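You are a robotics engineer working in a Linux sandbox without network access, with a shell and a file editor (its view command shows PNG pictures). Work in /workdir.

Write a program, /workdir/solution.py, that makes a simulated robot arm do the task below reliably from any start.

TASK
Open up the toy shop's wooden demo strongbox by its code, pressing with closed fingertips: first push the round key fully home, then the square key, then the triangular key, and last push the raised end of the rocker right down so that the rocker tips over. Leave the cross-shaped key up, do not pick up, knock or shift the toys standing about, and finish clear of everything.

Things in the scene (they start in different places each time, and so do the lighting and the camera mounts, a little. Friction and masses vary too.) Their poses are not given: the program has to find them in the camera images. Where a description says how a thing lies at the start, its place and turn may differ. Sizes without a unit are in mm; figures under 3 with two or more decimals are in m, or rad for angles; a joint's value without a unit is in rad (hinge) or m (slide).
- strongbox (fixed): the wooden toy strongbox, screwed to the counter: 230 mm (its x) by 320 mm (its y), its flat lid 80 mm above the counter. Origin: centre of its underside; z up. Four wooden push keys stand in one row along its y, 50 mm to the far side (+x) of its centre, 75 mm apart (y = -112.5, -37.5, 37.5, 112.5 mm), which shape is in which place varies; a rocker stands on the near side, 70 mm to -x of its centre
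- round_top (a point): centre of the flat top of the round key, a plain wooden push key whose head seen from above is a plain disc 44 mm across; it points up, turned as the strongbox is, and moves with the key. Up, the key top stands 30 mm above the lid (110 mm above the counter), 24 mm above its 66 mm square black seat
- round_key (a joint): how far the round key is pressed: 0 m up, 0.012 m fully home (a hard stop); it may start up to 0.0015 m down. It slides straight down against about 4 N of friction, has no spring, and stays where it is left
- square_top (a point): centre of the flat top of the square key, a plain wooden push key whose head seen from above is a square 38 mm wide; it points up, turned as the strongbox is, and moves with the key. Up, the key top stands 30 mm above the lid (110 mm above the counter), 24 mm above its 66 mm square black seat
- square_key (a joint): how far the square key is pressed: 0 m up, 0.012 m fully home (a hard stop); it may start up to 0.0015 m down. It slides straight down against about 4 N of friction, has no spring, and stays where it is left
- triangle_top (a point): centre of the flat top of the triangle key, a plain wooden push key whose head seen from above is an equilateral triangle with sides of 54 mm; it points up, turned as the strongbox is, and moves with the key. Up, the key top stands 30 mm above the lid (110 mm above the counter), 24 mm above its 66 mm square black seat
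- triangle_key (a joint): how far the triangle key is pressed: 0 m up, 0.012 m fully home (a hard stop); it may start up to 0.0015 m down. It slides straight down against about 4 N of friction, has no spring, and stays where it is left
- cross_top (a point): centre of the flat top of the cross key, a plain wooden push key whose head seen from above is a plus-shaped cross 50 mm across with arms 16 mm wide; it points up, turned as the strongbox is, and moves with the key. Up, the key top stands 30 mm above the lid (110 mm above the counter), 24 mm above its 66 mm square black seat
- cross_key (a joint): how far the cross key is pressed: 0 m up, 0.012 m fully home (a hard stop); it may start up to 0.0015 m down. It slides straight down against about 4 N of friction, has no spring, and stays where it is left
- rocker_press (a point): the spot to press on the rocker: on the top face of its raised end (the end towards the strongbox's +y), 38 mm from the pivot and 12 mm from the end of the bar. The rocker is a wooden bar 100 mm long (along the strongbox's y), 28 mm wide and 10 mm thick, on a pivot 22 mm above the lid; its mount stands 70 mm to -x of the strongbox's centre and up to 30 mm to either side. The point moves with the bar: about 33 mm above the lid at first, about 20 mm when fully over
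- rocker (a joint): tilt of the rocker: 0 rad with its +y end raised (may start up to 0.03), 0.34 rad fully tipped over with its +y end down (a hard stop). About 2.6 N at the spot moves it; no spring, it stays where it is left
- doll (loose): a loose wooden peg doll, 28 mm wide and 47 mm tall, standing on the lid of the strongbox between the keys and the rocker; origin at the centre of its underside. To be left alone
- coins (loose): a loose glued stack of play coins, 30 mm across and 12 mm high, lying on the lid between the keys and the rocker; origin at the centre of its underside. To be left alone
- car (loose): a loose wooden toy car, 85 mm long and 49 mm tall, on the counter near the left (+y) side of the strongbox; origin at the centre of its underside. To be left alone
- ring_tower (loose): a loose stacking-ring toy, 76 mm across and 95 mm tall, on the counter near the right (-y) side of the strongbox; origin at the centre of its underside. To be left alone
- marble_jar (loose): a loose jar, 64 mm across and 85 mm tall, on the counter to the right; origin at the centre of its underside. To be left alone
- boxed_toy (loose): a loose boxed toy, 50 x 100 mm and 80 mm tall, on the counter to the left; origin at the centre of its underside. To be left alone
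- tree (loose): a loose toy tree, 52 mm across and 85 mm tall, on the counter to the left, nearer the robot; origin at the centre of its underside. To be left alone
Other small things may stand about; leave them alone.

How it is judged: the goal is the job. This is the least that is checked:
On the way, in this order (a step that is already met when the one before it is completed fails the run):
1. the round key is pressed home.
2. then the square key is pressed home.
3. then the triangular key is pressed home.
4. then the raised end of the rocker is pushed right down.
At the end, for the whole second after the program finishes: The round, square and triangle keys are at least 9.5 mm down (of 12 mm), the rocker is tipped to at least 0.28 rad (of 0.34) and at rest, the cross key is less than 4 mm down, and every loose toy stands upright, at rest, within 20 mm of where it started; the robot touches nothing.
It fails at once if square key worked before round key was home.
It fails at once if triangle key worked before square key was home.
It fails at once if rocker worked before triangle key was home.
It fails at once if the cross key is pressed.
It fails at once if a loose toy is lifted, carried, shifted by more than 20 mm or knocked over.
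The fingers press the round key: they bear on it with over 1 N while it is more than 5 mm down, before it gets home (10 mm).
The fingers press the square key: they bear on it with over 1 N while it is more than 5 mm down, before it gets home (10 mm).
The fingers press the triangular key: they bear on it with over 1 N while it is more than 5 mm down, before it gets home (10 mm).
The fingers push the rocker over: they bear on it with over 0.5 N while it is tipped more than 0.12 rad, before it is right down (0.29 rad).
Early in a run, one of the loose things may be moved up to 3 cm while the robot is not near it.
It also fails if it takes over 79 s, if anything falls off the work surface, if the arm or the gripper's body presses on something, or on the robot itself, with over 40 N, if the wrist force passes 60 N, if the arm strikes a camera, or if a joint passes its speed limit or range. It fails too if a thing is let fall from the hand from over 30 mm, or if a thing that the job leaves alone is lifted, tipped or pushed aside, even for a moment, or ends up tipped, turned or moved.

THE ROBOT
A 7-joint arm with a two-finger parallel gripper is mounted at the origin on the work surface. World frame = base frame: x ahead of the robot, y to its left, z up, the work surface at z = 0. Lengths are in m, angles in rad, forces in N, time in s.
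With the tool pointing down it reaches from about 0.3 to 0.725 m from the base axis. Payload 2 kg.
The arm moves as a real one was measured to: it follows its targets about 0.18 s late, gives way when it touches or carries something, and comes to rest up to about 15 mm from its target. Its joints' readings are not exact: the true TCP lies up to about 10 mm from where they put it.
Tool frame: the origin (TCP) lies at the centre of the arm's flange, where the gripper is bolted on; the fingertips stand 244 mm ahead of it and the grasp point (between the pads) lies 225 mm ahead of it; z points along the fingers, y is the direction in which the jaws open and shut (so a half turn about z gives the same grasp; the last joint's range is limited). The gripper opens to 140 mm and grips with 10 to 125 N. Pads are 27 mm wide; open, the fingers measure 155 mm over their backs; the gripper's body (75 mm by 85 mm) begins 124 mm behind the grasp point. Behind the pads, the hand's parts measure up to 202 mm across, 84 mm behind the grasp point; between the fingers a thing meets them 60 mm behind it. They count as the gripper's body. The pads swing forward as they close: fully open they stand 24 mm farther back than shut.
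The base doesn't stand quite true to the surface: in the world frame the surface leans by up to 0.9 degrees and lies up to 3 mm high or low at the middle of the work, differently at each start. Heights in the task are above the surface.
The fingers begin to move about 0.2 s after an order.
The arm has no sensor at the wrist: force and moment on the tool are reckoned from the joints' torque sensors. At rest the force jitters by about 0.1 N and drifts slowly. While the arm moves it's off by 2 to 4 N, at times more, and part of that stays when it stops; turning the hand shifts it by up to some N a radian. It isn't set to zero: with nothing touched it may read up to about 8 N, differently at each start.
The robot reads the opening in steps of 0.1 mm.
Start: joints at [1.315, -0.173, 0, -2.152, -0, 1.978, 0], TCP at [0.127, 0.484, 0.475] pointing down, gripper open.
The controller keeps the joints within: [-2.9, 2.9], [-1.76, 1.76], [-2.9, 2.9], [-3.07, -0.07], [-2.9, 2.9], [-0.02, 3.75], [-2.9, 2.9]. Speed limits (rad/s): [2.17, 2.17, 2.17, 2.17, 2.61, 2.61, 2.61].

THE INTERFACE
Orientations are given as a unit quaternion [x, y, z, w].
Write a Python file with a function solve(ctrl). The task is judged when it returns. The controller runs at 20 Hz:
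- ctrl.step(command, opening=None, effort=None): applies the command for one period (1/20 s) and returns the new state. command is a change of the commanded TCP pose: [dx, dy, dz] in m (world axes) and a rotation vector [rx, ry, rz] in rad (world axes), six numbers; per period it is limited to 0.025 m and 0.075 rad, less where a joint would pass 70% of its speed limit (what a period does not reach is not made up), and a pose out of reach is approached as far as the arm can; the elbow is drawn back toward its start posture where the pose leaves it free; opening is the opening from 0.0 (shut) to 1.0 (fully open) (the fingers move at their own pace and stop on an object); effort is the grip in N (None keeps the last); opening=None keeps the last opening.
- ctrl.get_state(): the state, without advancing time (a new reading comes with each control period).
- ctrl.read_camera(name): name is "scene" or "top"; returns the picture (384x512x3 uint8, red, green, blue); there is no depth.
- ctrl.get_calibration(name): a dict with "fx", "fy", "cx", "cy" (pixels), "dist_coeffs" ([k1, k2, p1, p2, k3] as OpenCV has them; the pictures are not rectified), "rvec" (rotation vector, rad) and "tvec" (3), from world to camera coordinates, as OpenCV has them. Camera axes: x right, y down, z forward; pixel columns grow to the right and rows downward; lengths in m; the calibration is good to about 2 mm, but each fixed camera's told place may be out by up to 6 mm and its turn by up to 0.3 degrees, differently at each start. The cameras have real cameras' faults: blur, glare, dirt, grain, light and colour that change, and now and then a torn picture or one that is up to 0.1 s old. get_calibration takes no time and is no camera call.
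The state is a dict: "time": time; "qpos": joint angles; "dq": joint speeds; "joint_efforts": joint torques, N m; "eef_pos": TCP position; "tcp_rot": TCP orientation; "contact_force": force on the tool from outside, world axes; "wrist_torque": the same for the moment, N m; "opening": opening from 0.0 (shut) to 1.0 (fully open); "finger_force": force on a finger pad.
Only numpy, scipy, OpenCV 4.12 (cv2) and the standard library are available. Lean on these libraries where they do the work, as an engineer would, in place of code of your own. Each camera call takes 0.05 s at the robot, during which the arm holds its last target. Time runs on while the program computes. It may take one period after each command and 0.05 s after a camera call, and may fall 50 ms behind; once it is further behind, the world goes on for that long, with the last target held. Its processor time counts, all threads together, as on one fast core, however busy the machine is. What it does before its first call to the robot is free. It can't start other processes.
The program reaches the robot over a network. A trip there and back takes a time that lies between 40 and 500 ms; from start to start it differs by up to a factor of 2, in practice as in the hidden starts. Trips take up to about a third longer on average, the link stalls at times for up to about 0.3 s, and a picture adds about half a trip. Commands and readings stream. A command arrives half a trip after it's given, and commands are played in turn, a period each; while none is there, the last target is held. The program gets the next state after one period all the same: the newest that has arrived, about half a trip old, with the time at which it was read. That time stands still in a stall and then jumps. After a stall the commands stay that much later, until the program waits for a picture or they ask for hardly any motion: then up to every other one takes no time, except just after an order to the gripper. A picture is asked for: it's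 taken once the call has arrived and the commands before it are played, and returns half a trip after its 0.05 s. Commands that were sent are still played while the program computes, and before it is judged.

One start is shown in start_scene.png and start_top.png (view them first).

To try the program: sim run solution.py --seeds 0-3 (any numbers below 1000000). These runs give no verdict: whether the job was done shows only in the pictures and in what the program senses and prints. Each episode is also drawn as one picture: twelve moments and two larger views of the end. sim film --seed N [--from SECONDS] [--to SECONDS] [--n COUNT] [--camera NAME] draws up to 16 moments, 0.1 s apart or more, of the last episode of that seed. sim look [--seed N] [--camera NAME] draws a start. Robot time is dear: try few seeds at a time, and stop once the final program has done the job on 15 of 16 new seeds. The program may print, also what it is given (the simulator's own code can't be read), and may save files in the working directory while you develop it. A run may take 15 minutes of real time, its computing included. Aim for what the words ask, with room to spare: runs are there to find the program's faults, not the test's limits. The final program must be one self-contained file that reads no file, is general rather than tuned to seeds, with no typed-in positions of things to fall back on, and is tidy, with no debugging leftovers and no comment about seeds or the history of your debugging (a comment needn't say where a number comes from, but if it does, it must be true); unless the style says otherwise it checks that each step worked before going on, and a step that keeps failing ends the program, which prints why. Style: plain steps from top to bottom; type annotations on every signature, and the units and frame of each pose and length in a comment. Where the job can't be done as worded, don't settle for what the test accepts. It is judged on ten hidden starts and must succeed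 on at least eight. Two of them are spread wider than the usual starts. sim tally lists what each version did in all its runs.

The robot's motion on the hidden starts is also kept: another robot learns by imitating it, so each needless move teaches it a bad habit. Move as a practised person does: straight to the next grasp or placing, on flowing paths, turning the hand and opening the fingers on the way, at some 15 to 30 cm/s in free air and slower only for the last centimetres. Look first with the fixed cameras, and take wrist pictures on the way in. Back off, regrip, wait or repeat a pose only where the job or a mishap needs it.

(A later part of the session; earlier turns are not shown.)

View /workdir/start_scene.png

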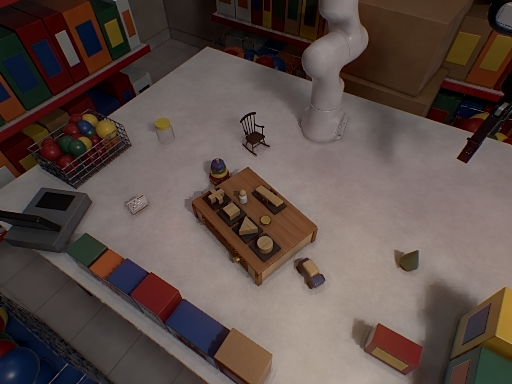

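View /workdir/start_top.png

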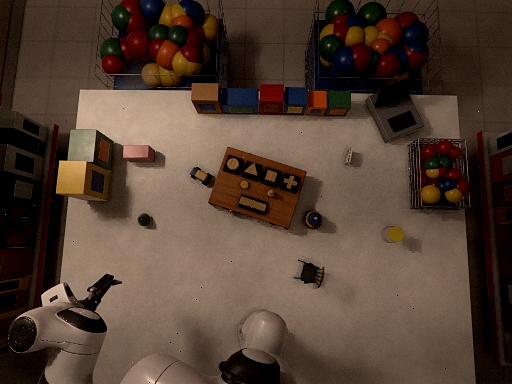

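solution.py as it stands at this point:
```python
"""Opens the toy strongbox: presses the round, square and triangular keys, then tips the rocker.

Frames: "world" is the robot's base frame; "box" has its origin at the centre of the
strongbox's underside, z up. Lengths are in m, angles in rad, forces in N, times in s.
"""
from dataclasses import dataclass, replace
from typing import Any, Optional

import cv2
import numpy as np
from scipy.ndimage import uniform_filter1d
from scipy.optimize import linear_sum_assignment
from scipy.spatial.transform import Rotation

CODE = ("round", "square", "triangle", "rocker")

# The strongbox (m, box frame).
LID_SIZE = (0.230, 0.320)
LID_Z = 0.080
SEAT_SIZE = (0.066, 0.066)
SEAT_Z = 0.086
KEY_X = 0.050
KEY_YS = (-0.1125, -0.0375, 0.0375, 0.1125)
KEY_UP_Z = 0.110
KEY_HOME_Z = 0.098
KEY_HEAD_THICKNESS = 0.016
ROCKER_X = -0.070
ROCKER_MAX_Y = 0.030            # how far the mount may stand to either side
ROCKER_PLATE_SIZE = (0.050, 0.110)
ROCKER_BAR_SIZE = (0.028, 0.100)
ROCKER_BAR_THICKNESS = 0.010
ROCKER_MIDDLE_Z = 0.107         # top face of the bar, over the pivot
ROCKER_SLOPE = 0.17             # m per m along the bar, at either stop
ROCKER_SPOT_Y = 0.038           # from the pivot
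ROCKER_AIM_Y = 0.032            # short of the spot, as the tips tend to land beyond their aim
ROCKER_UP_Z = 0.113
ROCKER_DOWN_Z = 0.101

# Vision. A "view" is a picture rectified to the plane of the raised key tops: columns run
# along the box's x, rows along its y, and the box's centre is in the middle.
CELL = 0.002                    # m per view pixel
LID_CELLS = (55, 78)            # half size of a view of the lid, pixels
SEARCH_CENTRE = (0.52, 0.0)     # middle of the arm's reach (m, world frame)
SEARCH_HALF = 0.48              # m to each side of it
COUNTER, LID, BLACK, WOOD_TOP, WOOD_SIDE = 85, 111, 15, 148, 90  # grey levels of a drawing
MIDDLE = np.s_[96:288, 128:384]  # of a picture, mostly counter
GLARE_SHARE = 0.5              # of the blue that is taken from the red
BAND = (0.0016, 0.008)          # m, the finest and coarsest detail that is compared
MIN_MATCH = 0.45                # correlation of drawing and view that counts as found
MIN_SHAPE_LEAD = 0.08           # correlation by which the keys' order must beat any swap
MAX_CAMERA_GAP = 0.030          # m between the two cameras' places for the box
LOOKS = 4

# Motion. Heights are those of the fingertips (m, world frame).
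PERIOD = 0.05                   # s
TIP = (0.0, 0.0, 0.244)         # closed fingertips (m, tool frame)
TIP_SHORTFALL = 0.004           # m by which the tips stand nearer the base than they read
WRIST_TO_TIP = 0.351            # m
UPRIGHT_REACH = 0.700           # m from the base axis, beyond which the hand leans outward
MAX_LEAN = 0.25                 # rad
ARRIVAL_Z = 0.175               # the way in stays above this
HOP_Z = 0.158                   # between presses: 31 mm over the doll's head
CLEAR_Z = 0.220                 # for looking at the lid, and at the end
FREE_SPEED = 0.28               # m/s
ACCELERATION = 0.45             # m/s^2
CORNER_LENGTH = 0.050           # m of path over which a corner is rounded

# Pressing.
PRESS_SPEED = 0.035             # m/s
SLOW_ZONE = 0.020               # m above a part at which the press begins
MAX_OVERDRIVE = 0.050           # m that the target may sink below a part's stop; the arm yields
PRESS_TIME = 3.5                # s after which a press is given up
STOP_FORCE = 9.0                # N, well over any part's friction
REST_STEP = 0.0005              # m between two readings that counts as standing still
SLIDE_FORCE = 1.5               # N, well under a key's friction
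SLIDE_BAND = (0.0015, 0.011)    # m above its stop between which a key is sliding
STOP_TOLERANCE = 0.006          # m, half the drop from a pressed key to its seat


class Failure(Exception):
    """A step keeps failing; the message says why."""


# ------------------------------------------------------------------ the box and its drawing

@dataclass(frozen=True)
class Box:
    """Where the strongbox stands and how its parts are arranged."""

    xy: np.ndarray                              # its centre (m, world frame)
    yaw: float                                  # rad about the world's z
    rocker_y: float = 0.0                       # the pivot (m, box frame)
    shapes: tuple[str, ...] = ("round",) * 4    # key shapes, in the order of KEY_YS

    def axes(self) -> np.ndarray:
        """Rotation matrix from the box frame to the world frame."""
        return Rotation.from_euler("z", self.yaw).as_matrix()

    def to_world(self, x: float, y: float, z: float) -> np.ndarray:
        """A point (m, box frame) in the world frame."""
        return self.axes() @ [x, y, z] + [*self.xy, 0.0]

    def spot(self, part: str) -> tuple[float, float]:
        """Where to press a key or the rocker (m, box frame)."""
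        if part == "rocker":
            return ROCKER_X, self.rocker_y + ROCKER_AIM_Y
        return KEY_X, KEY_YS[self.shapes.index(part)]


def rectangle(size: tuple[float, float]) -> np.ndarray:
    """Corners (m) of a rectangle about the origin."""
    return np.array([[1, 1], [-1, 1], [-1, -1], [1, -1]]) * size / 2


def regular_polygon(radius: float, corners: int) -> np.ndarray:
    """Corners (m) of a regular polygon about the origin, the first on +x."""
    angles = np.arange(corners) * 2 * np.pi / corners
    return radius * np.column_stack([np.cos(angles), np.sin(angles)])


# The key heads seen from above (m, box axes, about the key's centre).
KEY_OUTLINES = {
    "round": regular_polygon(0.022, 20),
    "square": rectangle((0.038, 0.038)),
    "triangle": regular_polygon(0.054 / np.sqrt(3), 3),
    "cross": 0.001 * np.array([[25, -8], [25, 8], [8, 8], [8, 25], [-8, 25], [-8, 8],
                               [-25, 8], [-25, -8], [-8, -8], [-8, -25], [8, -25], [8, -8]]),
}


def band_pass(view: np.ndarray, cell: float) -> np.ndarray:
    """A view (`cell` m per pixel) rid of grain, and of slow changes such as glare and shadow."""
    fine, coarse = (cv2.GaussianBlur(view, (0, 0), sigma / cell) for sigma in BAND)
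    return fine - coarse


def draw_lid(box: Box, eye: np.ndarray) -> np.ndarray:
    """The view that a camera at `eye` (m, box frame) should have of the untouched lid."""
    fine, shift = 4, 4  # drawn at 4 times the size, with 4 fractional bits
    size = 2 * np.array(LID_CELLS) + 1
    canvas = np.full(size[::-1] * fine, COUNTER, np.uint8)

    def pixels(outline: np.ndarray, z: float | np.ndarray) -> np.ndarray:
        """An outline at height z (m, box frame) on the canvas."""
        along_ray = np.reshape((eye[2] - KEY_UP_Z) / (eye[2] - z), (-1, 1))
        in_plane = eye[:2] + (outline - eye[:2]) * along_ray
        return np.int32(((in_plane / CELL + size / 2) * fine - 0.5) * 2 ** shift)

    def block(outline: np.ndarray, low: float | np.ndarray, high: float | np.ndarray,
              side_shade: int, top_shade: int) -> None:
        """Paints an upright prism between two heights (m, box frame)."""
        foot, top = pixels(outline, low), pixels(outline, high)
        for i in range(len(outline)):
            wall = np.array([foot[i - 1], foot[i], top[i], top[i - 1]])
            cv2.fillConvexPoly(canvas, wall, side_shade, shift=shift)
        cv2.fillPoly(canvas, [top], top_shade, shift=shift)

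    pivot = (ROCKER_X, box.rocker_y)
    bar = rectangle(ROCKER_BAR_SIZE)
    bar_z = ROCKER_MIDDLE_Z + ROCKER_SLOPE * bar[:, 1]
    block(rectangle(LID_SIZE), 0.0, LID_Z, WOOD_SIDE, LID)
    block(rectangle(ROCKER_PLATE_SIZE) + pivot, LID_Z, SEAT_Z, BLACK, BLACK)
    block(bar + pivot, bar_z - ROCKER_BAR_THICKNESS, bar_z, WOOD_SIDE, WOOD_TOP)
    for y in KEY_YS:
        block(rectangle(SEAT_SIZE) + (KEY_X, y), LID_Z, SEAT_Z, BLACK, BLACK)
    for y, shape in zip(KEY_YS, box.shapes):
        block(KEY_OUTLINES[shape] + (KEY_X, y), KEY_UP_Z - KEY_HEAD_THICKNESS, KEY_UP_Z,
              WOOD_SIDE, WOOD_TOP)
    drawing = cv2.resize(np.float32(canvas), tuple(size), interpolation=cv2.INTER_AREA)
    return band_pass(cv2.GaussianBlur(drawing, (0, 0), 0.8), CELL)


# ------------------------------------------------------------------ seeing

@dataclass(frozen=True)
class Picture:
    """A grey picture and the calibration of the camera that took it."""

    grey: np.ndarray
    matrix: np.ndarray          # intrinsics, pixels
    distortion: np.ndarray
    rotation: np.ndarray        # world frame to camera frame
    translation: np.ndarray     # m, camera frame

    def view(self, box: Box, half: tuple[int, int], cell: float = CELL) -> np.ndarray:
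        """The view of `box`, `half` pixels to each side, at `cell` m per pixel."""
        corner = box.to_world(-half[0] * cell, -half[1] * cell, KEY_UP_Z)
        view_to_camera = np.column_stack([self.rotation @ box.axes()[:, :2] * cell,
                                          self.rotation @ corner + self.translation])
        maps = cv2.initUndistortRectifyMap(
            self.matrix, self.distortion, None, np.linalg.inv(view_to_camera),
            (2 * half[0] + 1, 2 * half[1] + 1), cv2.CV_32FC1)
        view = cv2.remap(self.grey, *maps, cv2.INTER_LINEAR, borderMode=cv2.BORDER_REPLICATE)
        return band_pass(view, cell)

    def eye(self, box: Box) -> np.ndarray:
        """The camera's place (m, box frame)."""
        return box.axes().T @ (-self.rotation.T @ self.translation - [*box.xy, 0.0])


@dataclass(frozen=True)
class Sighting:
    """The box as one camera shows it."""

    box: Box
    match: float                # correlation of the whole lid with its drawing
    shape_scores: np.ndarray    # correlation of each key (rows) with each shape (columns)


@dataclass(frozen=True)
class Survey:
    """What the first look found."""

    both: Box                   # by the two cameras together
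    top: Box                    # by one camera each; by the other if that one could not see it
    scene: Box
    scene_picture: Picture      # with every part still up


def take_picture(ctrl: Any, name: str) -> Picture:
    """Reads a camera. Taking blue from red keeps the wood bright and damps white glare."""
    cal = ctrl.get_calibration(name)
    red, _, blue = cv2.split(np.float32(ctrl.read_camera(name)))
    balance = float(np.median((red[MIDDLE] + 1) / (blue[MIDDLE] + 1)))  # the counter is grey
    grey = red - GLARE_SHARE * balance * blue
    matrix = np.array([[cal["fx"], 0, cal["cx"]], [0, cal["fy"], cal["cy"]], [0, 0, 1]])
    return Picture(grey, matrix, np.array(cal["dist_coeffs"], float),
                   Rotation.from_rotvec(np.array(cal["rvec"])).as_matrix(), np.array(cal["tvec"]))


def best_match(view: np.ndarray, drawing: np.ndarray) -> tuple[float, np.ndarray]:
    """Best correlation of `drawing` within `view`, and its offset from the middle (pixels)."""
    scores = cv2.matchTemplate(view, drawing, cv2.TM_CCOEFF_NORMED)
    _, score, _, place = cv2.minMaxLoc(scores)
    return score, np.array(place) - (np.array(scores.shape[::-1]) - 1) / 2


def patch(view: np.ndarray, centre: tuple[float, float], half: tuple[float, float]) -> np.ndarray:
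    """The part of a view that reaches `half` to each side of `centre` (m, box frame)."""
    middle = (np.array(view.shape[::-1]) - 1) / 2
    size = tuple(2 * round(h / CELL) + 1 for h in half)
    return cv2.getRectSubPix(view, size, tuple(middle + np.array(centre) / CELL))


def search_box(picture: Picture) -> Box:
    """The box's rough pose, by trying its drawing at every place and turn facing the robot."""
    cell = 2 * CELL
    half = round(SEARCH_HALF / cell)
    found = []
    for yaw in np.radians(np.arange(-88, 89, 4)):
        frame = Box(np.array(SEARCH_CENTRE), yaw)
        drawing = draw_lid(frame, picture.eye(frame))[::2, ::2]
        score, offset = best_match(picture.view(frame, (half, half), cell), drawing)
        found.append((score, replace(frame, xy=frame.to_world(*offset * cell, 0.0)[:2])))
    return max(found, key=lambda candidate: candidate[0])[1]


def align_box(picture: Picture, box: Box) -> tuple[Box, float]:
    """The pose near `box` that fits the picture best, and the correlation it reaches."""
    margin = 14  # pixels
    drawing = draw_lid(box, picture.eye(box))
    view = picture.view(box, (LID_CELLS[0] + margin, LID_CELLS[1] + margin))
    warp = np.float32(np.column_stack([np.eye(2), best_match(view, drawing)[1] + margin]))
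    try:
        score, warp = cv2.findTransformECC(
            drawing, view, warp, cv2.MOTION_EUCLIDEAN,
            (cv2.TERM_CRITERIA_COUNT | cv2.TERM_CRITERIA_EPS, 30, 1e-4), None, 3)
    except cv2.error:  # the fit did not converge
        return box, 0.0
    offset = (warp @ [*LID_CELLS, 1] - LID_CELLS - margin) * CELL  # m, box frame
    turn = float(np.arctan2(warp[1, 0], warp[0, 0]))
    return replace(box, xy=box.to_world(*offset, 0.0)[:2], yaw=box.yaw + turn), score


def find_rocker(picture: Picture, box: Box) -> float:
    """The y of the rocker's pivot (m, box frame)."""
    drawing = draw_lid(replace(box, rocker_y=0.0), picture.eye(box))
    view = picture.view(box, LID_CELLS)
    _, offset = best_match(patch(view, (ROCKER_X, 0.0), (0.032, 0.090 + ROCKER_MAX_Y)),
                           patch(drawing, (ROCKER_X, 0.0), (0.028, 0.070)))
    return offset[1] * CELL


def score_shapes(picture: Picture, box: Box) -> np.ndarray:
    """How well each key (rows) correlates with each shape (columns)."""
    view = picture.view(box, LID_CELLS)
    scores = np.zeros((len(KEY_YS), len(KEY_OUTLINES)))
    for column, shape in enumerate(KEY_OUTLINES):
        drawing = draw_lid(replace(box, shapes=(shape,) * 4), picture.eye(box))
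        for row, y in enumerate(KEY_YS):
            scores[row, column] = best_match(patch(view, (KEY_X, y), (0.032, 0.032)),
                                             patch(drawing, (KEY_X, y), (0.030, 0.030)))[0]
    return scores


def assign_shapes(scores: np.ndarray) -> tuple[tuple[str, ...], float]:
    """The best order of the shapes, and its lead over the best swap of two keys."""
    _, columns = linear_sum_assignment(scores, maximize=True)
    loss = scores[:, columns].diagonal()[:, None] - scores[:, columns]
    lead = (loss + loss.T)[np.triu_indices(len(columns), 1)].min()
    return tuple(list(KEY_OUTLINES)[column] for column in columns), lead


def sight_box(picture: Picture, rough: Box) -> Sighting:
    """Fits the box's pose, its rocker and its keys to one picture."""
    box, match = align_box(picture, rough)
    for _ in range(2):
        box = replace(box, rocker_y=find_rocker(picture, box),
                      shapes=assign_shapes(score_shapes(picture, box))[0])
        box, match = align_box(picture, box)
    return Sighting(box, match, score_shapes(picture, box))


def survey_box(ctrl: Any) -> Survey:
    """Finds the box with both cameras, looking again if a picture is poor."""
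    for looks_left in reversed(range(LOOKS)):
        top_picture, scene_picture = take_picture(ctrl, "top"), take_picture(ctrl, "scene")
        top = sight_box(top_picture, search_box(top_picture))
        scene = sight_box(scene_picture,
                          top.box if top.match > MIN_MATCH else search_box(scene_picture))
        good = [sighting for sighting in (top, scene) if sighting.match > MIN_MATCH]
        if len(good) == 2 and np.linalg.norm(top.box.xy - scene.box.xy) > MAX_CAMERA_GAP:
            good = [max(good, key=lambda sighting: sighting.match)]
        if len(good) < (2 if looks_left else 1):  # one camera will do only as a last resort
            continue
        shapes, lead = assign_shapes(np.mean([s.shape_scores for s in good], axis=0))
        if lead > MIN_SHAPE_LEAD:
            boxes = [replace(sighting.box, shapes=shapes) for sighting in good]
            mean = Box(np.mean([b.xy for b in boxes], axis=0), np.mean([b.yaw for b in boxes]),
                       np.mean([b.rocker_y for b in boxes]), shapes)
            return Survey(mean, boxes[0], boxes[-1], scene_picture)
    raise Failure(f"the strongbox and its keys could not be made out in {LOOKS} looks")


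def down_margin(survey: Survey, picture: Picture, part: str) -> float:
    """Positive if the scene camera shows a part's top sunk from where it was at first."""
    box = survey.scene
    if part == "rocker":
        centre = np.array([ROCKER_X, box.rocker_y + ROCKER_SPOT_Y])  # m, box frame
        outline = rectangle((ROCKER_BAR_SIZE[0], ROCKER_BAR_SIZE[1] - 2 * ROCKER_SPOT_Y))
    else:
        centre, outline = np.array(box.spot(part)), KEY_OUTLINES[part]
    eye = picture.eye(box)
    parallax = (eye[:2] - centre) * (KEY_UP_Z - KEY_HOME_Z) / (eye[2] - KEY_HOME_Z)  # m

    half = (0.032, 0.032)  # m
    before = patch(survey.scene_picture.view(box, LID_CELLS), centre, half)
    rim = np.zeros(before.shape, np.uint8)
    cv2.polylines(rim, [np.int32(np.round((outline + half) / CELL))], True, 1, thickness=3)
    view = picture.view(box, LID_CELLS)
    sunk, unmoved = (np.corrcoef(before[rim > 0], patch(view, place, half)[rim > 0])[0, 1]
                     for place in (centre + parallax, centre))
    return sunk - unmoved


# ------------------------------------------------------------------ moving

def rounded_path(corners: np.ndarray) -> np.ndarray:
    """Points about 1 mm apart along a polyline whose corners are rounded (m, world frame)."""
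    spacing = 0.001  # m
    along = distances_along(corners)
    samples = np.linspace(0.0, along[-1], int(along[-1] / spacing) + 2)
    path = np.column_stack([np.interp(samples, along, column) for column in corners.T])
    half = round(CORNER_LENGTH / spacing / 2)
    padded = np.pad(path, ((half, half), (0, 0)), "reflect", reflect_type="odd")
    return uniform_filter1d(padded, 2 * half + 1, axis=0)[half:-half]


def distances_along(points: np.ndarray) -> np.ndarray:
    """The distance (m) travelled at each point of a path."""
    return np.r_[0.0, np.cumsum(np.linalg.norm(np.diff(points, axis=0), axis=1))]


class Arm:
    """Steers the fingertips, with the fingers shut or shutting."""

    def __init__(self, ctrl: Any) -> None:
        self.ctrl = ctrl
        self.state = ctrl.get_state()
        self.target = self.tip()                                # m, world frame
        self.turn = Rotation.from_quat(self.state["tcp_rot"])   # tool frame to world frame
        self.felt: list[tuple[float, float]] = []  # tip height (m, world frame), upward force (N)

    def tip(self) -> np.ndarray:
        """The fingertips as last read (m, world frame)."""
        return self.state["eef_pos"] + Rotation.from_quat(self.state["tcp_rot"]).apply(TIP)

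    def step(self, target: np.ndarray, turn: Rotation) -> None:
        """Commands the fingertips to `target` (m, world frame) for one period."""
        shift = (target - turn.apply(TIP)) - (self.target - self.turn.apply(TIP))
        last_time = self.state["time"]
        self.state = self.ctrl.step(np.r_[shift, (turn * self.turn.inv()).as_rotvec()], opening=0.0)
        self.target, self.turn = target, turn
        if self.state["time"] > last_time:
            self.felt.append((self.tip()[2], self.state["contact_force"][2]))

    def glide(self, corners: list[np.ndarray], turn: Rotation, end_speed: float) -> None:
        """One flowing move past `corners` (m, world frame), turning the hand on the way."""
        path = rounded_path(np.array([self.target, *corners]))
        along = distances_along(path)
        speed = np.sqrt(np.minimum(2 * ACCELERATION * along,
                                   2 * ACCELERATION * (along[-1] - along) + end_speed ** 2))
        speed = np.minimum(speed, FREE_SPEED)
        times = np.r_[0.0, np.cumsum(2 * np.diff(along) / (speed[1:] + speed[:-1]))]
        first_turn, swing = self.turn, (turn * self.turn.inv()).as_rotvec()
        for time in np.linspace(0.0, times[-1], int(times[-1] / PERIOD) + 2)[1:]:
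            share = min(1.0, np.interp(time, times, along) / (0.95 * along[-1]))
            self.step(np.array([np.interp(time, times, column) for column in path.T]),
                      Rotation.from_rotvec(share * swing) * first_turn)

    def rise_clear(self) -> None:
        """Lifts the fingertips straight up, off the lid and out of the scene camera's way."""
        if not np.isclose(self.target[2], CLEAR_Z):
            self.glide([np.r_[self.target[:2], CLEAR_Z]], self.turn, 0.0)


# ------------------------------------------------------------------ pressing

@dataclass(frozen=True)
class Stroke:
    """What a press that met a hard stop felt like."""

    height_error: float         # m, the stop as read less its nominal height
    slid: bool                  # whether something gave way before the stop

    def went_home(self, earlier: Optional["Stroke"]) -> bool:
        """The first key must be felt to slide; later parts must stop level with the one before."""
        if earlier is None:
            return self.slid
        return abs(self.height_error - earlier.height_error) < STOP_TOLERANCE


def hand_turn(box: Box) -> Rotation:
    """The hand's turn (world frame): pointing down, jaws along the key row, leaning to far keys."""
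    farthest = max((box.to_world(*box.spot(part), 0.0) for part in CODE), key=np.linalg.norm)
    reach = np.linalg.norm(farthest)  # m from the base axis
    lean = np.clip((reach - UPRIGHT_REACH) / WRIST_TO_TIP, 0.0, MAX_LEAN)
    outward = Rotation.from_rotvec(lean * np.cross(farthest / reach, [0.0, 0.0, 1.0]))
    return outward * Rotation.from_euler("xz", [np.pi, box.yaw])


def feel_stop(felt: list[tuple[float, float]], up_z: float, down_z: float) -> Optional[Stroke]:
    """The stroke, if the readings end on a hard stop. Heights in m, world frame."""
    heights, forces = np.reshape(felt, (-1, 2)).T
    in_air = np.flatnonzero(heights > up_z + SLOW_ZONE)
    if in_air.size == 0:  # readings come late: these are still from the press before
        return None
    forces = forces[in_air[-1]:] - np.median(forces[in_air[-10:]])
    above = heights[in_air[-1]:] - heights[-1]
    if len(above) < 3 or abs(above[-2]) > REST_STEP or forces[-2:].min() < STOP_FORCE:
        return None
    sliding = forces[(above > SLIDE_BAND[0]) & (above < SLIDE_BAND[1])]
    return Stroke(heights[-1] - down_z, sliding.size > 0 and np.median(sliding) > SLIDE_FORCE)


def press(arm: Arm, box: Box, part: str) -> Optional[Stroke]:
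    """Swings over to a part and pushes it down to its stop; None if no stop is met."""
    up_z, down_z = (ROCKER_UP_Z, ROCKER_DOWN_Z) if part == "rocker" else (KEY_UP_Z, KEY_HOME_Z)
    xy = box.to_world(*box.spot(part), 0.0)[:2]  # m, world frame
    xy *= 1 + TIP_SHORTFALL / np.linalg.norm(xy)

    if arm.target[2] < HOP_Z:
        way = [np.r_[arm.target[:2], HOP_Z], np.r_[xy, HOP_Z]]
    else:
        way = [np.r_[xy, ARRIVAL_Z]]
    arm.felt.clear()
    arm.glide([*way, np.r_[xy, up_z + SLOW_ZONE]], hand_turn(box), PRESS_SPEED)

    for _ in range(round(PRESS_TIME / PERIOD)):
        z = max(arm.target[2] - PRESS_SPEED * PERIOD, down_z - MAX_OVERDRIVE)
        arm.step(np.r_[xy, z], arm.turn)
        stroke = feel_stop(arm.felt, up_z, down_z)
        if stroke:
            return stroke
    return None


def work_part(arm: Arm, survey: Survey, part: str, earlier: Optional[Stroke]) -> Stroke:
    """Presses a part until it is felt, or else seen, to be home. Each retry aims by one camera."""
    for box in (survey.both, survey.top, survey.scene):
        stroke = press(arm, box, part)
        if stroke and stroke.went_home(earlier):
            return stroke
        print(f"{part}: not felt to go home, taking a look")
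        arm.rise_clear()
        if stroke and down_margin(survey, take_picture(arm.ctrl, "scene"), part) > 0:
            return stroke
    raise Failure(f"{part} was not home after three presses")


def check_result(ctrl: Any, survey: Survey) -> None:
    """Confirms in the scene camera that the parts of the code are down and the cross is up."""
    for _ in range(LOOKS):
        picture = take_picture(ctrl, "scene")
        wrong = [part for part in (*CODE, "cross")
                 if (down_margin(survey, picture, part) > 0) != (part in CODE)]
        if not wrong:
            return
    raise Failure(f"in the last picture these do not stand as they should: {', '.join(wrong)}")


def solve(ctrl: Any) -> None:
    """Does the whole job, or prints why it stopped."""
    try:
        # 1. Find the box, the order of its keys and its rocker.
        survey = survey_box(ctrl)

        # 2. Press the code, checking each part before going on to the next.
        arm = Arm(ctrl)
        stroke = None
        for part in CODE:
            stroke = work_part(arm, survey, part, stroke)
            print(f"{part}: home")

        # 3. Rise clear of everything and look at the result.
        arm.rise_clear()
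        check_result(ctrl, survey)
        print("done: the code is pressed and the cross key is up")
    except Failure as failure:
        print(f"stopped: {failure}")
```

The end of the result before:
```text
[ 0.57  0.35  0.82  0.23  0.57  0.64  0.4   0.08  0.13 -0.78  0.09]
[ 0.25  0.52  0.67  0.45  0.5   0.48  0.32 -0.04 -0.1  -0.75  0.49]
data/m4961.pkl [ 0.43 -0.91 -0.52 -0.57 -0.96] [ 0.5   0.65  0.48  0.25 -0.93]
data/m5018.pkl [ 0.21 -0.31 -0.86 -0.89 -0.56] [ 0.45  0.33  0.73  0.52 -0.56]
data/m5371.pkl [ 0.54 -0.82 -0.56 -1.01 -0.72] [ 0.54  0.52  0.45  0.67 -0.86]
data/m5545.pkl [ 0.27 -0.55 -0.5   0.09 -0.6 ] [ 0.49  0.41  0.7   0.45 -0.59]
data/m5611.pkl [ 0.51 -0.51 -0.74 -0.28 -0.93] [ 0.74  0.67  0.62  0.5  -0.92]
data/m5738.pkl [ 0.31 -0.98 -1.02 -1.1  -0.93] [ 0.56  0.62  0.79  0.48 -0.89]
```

```bash
cd /workdir; python3 - <<'E'
s=open('s3.py').read()
i=s.index('def check_result');j=s.index('def solve')
s=s[:i]+'''def check_result(ctrl: Any, survey: Survey) -> None:
    """Makes sure by the scene camera that no part of the code is up and the cross is not down."""
    for _ in range(LOOKS):
        picture = take_picture(ctrl, "scene")
        wrong = [part for part in CODE if down_margin(survey, picture, part) < -CLEAR_MARGIN]
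        if down_margin(survey, picture, "cross") > CLEAR_MARGIN:
            wrong.append("cross")
        if not wrong:
            return
    raise Failure(f"in the last picture these do not stand as they should: {', '.join(wrong)}")


'''+s[j:]
s=s.replace("LOOKS = 4\n","CLEAR_MARGIN = 0.2              # correlation by which a picture overrules what was felt\nLOOKS = 4                       # pictures tried before giving up\n")
open('solution.py','w').write(s)
E
sim run solution.py --seeds 100-107 --film
```

```text
seed 100: ran (18.88 s, 0.23 s of it while the program computed)
  peaks (forces smoothed over 0.04 s; joint_speed as a share of its limit): {'wrist_N': 21.38, 'joint_speed': 0.37}
  printed:
    round: home
    square: home
    triangle: home
    rocker: home
    done: the code is pressed and the cross key is up
seed 101: ran (18.81 s, 0.38 s of it while the program computed)
  peaks (forces smoothed over 0.04 s; joint_speed as a share of its limit): {'wrist_N': 27.22, 'joint_speed': 0.34}
  printed:
    round: home
    square: home
    triangle: home
    rocker: home
    done: the code is pressed and the cross key is up
seed 102: ran (17.98 s, 0.48 s of it while the program computed)
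  peaks (forces smoothed over 0.04 s; joint_speed as a share of its limit): {'wrist_N': 26.2, 'joint_speed': 0.24}
  printed:
    round: home
    square: home
    triangle: home
    rocker: home
    done: the code is pressed and the cross key is up
seed 103: ran (18.8 s, 0.47 s of it while the program computed)
  peaks (forces smoothed over 0.04 s; joint_speed as a share of its limit): {'wrist_N': 21.87, 'joint_speed': 0.4}
  printed:
    round: home
    square: home
    triangle: home
    rocker: home
    done: the code is pressed and the cross key is up
seed 104: ran (19.2 s, 0.33 s of it while the program computed)
  peaks (forces smoothed over 0.04 s; joint_speed as a share of its limit): {'wrist_N': 23.05, 'joint_speed': 0.28}
  printed:
    round: home
    square: home
    triangle: home
    rocker: home
    done: the code is pressed and the cross key is up
seed 105: ran (18.82 s, 0.35 s of it while the program computed)
  peaks (forces smoothed over 0.04 s; joint_speed as a share of its limit): {'wrist_N': 26.74, 'joint_speed': 0.28}
  printed:
    round: home
    square: home
    triangle: home
    rocker: home
    done: the code is pressed and the cross key is up
seed 106: ran (19.94 s, 0.31 s of it while the program computed)
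  peaks (forces smoothed over 0.04 s; joint_speed as a share of its limit): {'wrist_N': 24.94, 'joint_speed': 0.41}
  printed:
    round: home
    square: home
    triangle: home
    rocker: home
    done: the code is pressed and the cross key is up
seed 107: ran (20.03 s, 0.33 s of it while the program computed)
  peaks (forces smoothed over 0.04 s; joint_speed as a share of its limit): {'wrist_N': 24.01, 'joint_speed': 0.43}
  printed:
    round: home
    square: home
    triangle: home
    rocker: home
    done: the code is pressed and the cross key is up
seed 100 drawn, picture: /workdir/pics/film_27_100.png
seed 101 drawn, picture: /workdir/pics/film_27_101.png
seed 102 drawn, picture: /workdir/pics/film_27_102.png
seed 103 drawn, picture: /workdir/pics/film_27_103.png
seed 104 drawn, picture: /workdir/pics/film_27_104.png
seed 105 drawn, picture: /workdir/pics/film_27_105.png
seed 106 drawn, picture: /workdir/pics/film_27_106.png
seed 107 drawn, picture: /workdir/pics/film_27_107.png
8 run
```

```bash
cd /workdir; sim run solution.py --seeds 108-115 --film | grep -v -E 'home$|printed|drawn'; sim tally; python3 -c "
import cv2,numpy as np,glob
t=[cv2.resize(cv2.imread(glob.glob(f'pics/film_*_{s}.png')[0])[-450:,600:][170:360,200:430],None,fx=2,fy=2,interpolation=cv2.INTER_CUBIC) for s in range(100,116)]
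cv2.imwrite('w.png',np.vstack([np.hstack(t[i:i+4]) for i in range(0,16,4)]))"; awk 'length>100' solution.py
```

View /workdir/w.png

```text
seed 108: ran (18.58 s, 0.23 s of it while the program computed)
  peaks (forces smoothed over 0.04 s; joint_speed as a share of its limit): {'wrist_N': 23.04, 'joint_speed': 0.43}
    done: the code is pressed and the cross key is up
seed 109: ran (18.45 s, 0.33 s of it while the program computed)
  peaks (forces smoothed over 0.04 s; joint_speed as a share of its limit): {'wrist_N': 25.14, 'joint_speed': 0.32}
    done: the code is pressed and the cross key is up
seed 110: ran (19.69 s, 0.24 s of it while the program computed)
  peaks (forces smoothed over 0.04 s; joint_speed as a share of its limit): {'wrist_N': 25.09, 'joint_speed': 0.28}
    done: the code is pressed and the cross key is up
seed 111: ran (19.5 s, 0.37 s of it while the program computed)
  peaks (forces smoothed over 0.04 s; joint_speed as a share of its limit): {'wrist_N': 24.51, 'joint_speed': 0.4}
    done: the code is pressed and the cross key is up
seed 112: ran (18.27 s, 0.17 s of it while the program computed)
  peaks (forces smoothed over 0.04 s; joint_speed as a share of its limit): {'wrist_N': 19.45, 'joint_speed': 0.4}
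    done: the code is pressed and the cross key is up
seed 113: ran (19.18 s, 0.47 s of it while the program computed)
  peaks (forces smoothed over 0.04 s; joint_speed as a share of its limit): {'wrist_N': 26.76, 'joint_speed': 0.44}
    done: the code is pressed and the cross key is up
seed 114: ran (19.11 s, 0.39 s of it while the program computed)
  peaks (forces smoothed over 0.04 s; joint_speed as a share of its limit): {'wrist_N': 22.69, 'joint_speed': 0.37}
    done: the code is pressed and the cross key is up
seed 115: ran (19.01 s, 0.8 s of it while the program computed)
  peaks (forces smoothed over 0.04 s; joint_speed as a share of its limit): {'wrist_N': 22.77, 'joint_speed': 0.3}
    done: the code is pressed and the cross key is up
8 run
version 1, grab.py: 3 runs, on seeds 0-1,18; peak wrist force 0 N, highest fall 0 mm, largest shift of a thing to be left alone 0 mm
version 2, exp1.py: 2 runs, on seeds 0-1; peak wrist force 23 N, highest fall 0 mm, largest shift of a thing to be left alone 0 mm
version 3, exp2.py: 6 runs, on seeds 2-7; peak wrist force 26 N, highest fall 0 mm, largest shift of a thing to be left alone 0 mm
version 4, dev.py: 3 runs, on seeds 18,23,32; peak wrist force 30 N, highest fall 0 mm, largest shift of a thing to be left alone 0 mm
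version 5, dev.py: 2 runs, on seeds 18,20; peak wrist force 29 N, highest fall 0 mm, largest shift of a thing to be left alone 0 mm
version 6, dev.py: 2 runs, on seeds 18,20; peak wrist force 29 N, highest fall 0 mm, largest shift of a thing to be left alone 0 mm
version 7, dev.py: 1 runs, on seeds 3; peak wrist force 23 N, highest fall 0 mm, largest shift of a thing to be left alone 0 mm
version 8, solution.py as it stands: 16 runs, on seeds 100-115; peak wrist force 27 N, highest fall 0 mm, largest shift of a thing to be left alone 0 mm
```

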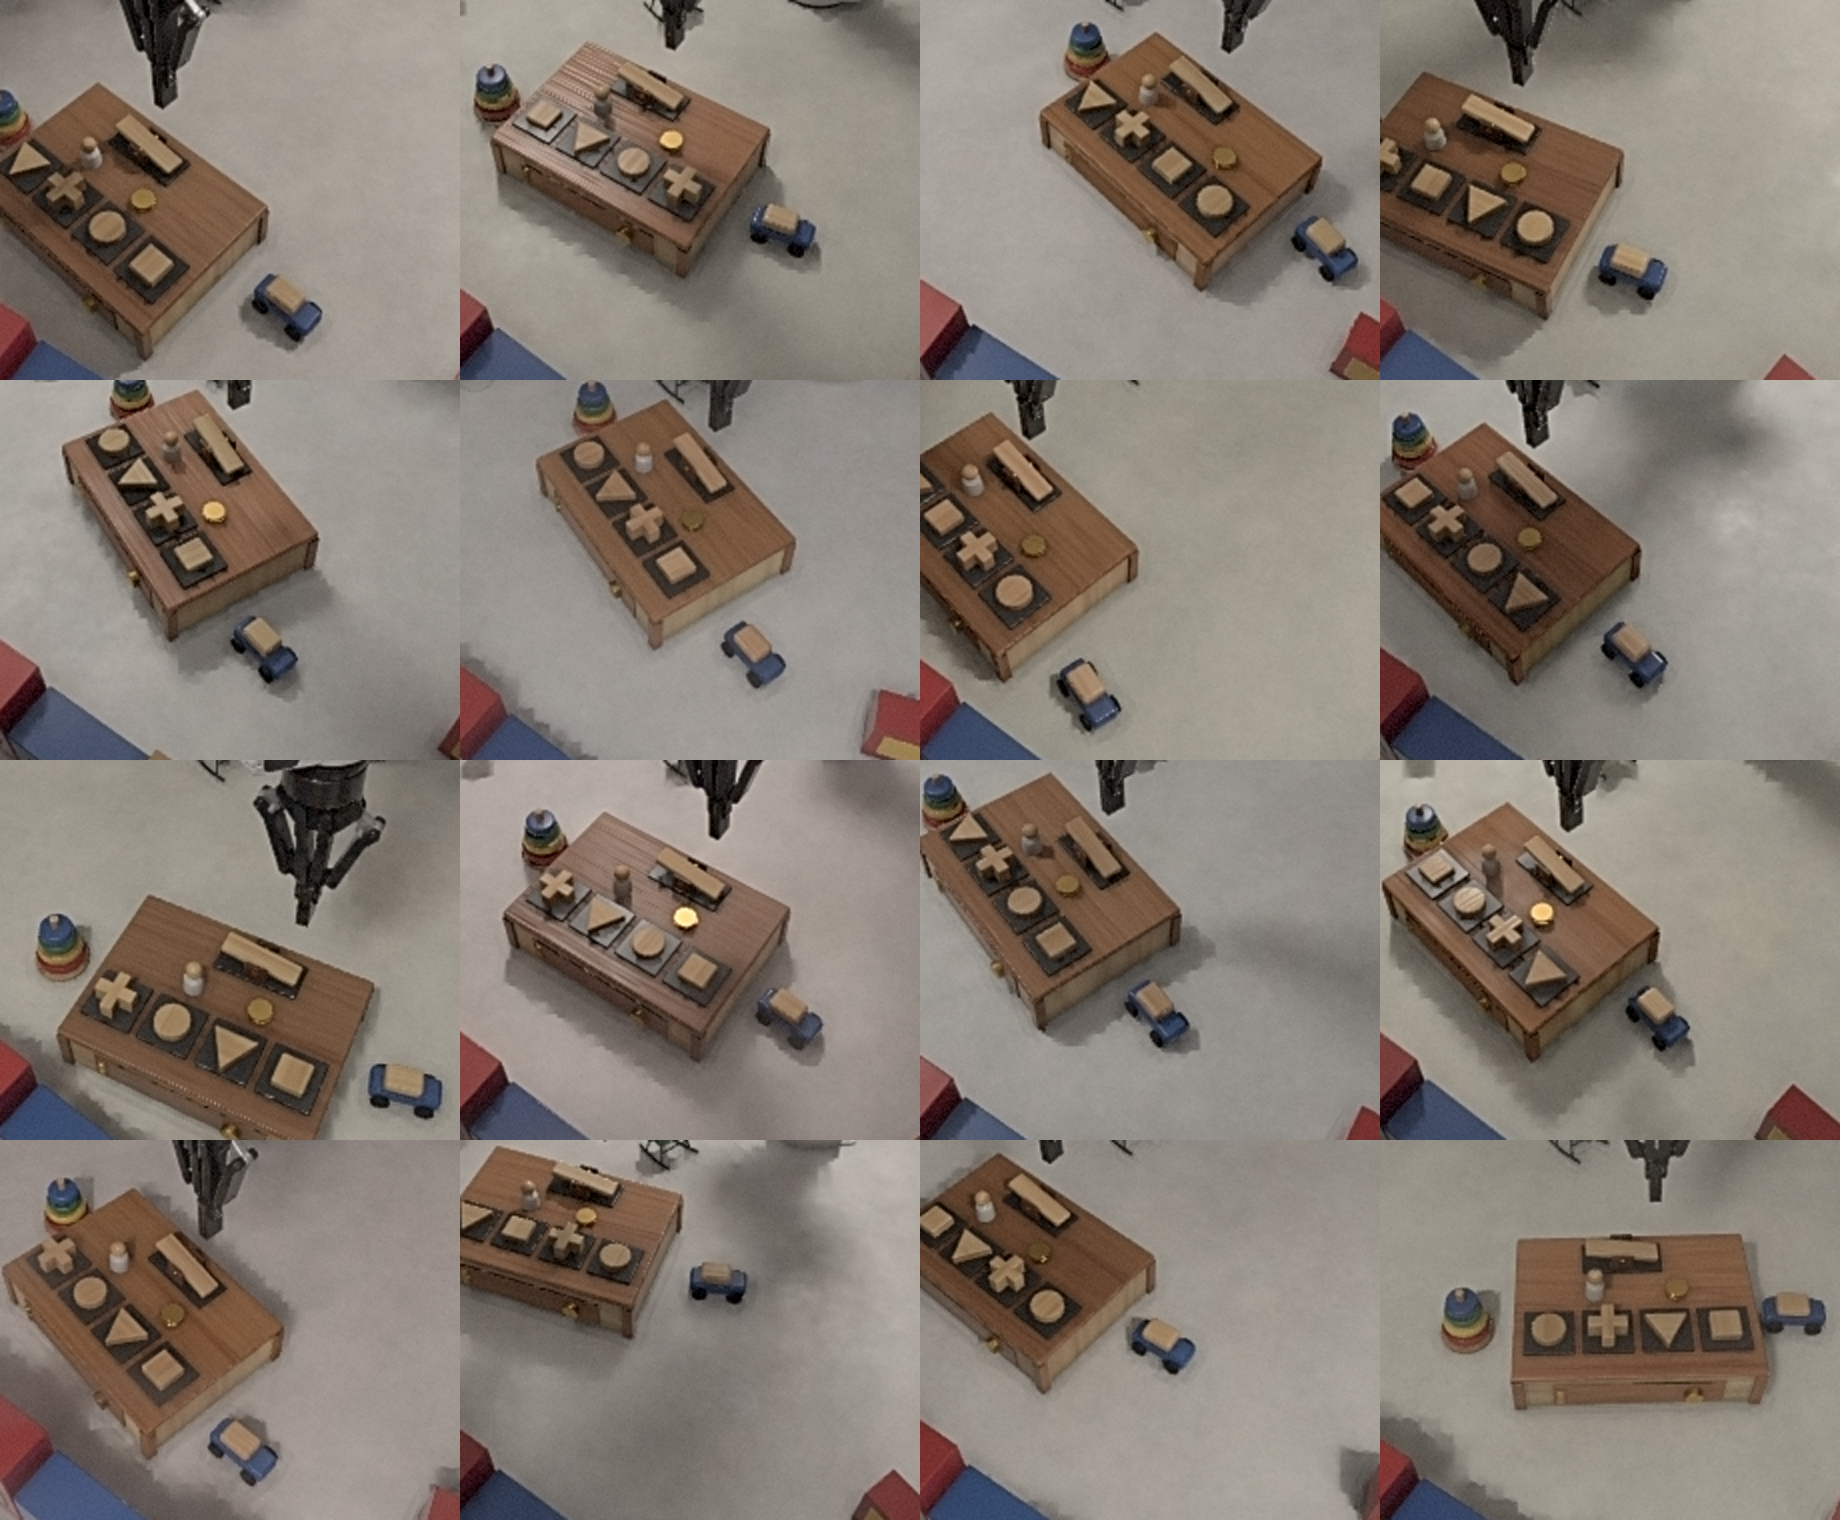

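```bash
cd /workdir; python3 -c "
import cv2,numpy as np,glob
t=[]
for s in range(100,116):
    im=cv2.imread(glob.glob(f'pics/film_*_{s}.png')[0])
    f=lambda i:cv2.resize(im[225*(i//4):,300*(i%4):][80:180,90:215],None,fx=3.6,fy=3.6,interpolation=cv2.INTER_CUBIC)[:,30:-30]
    t.append(np.hstack([f(3),cv2.resize(im[-450:,600:][160:360,180:430],(450,360),interpolation=cv2.INTER_CUBIC)[:,30:-30]]))
for k in(0,1):cv2.imwrite(f'o{k}.png',np.vstack([np.hstack(t[i:i+2]) for i in range(8*k,8*k+8,2)]))"
```

View /workdir/o0.png

View /workdir/o1.png

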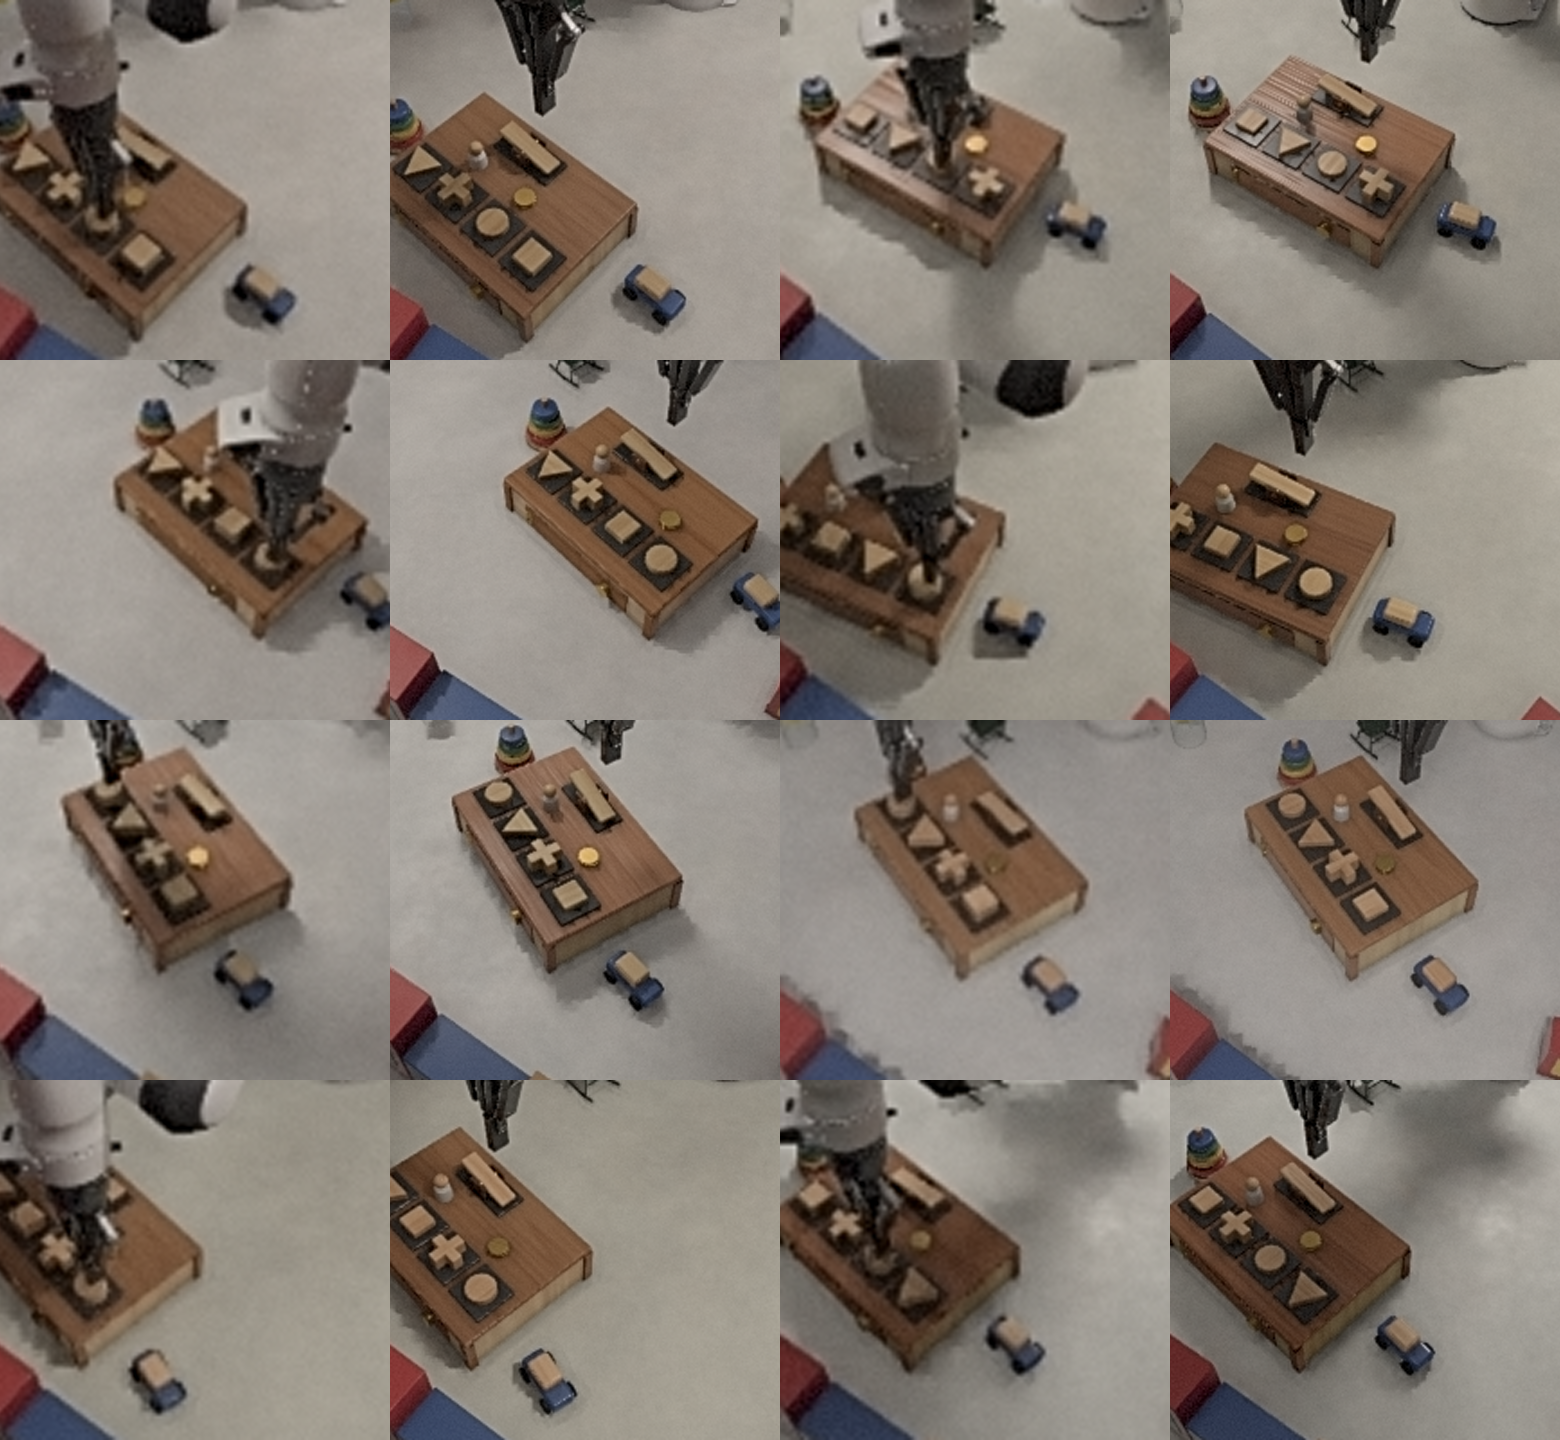

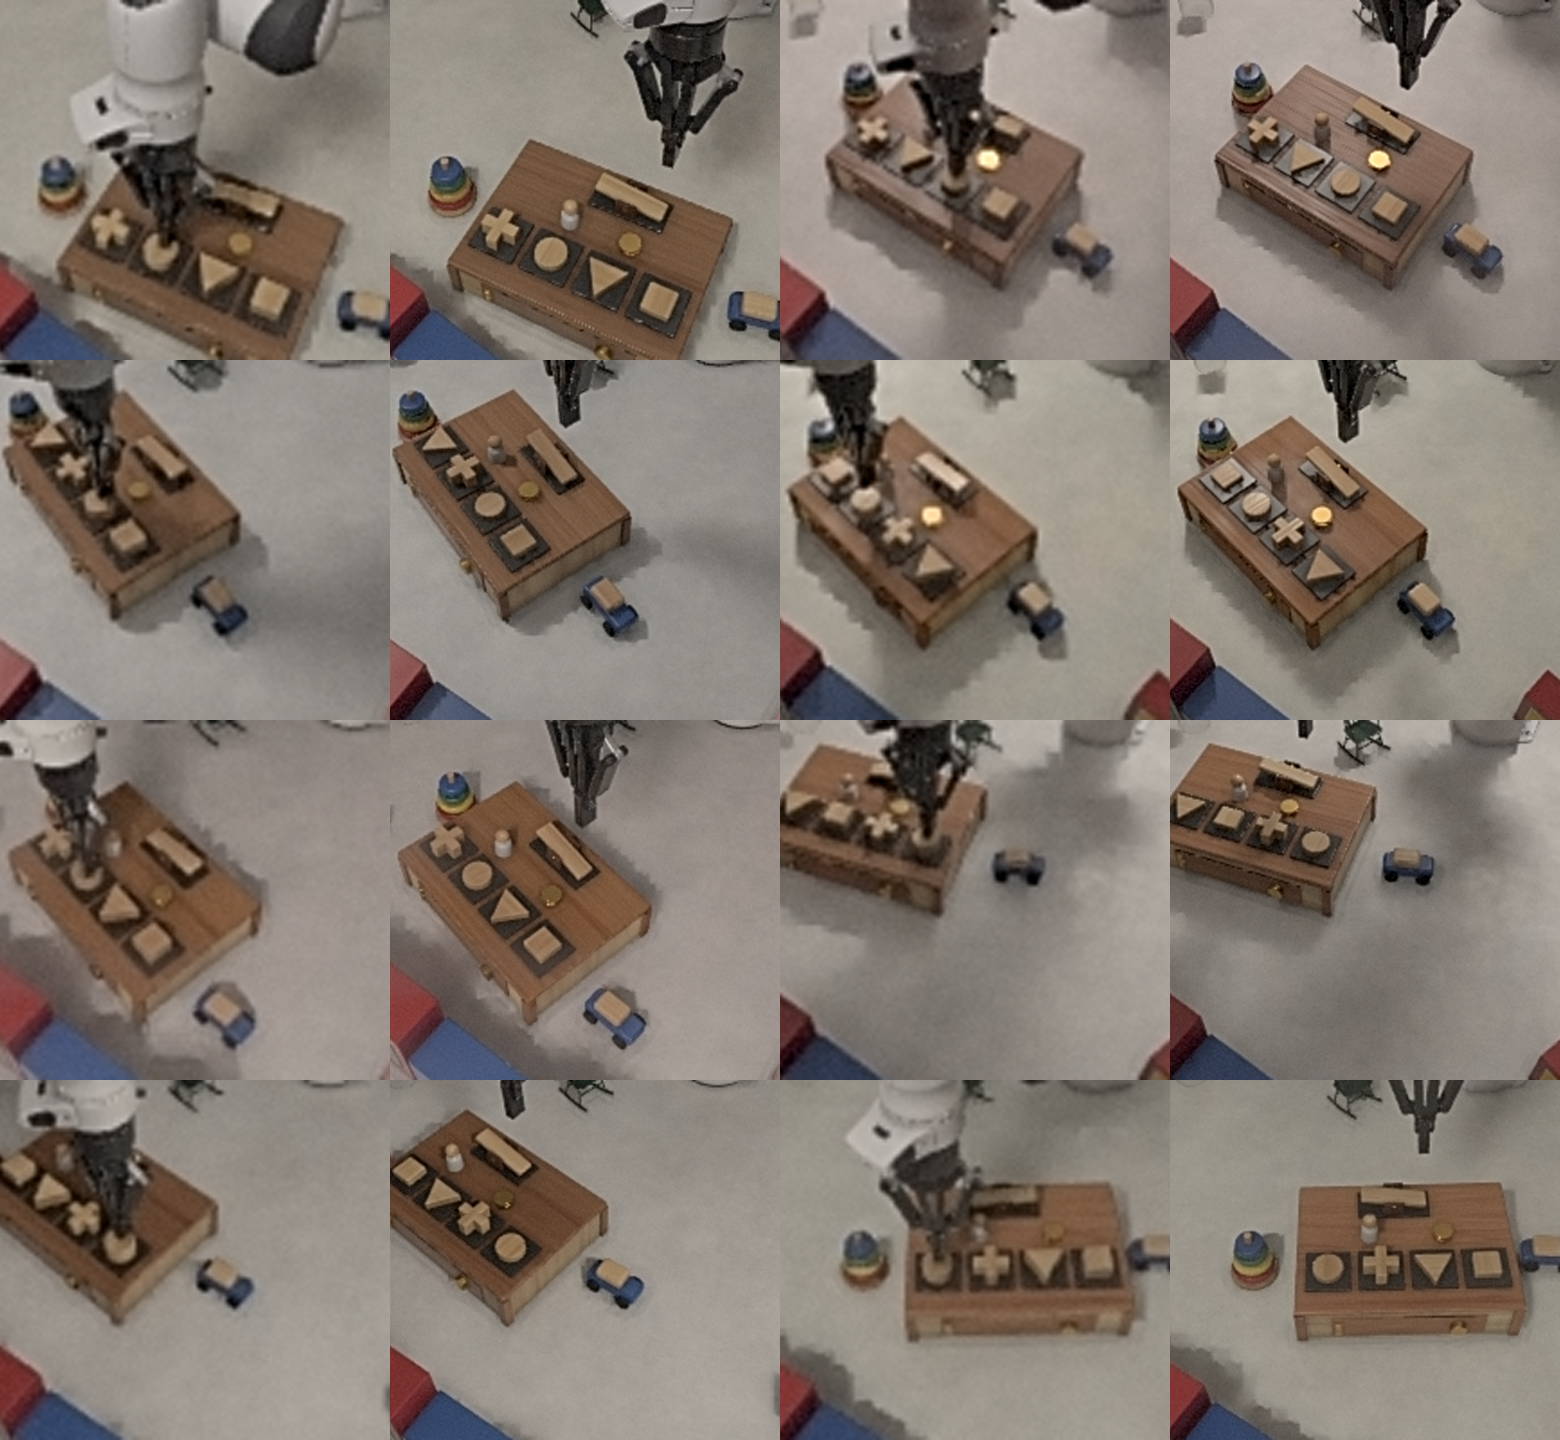

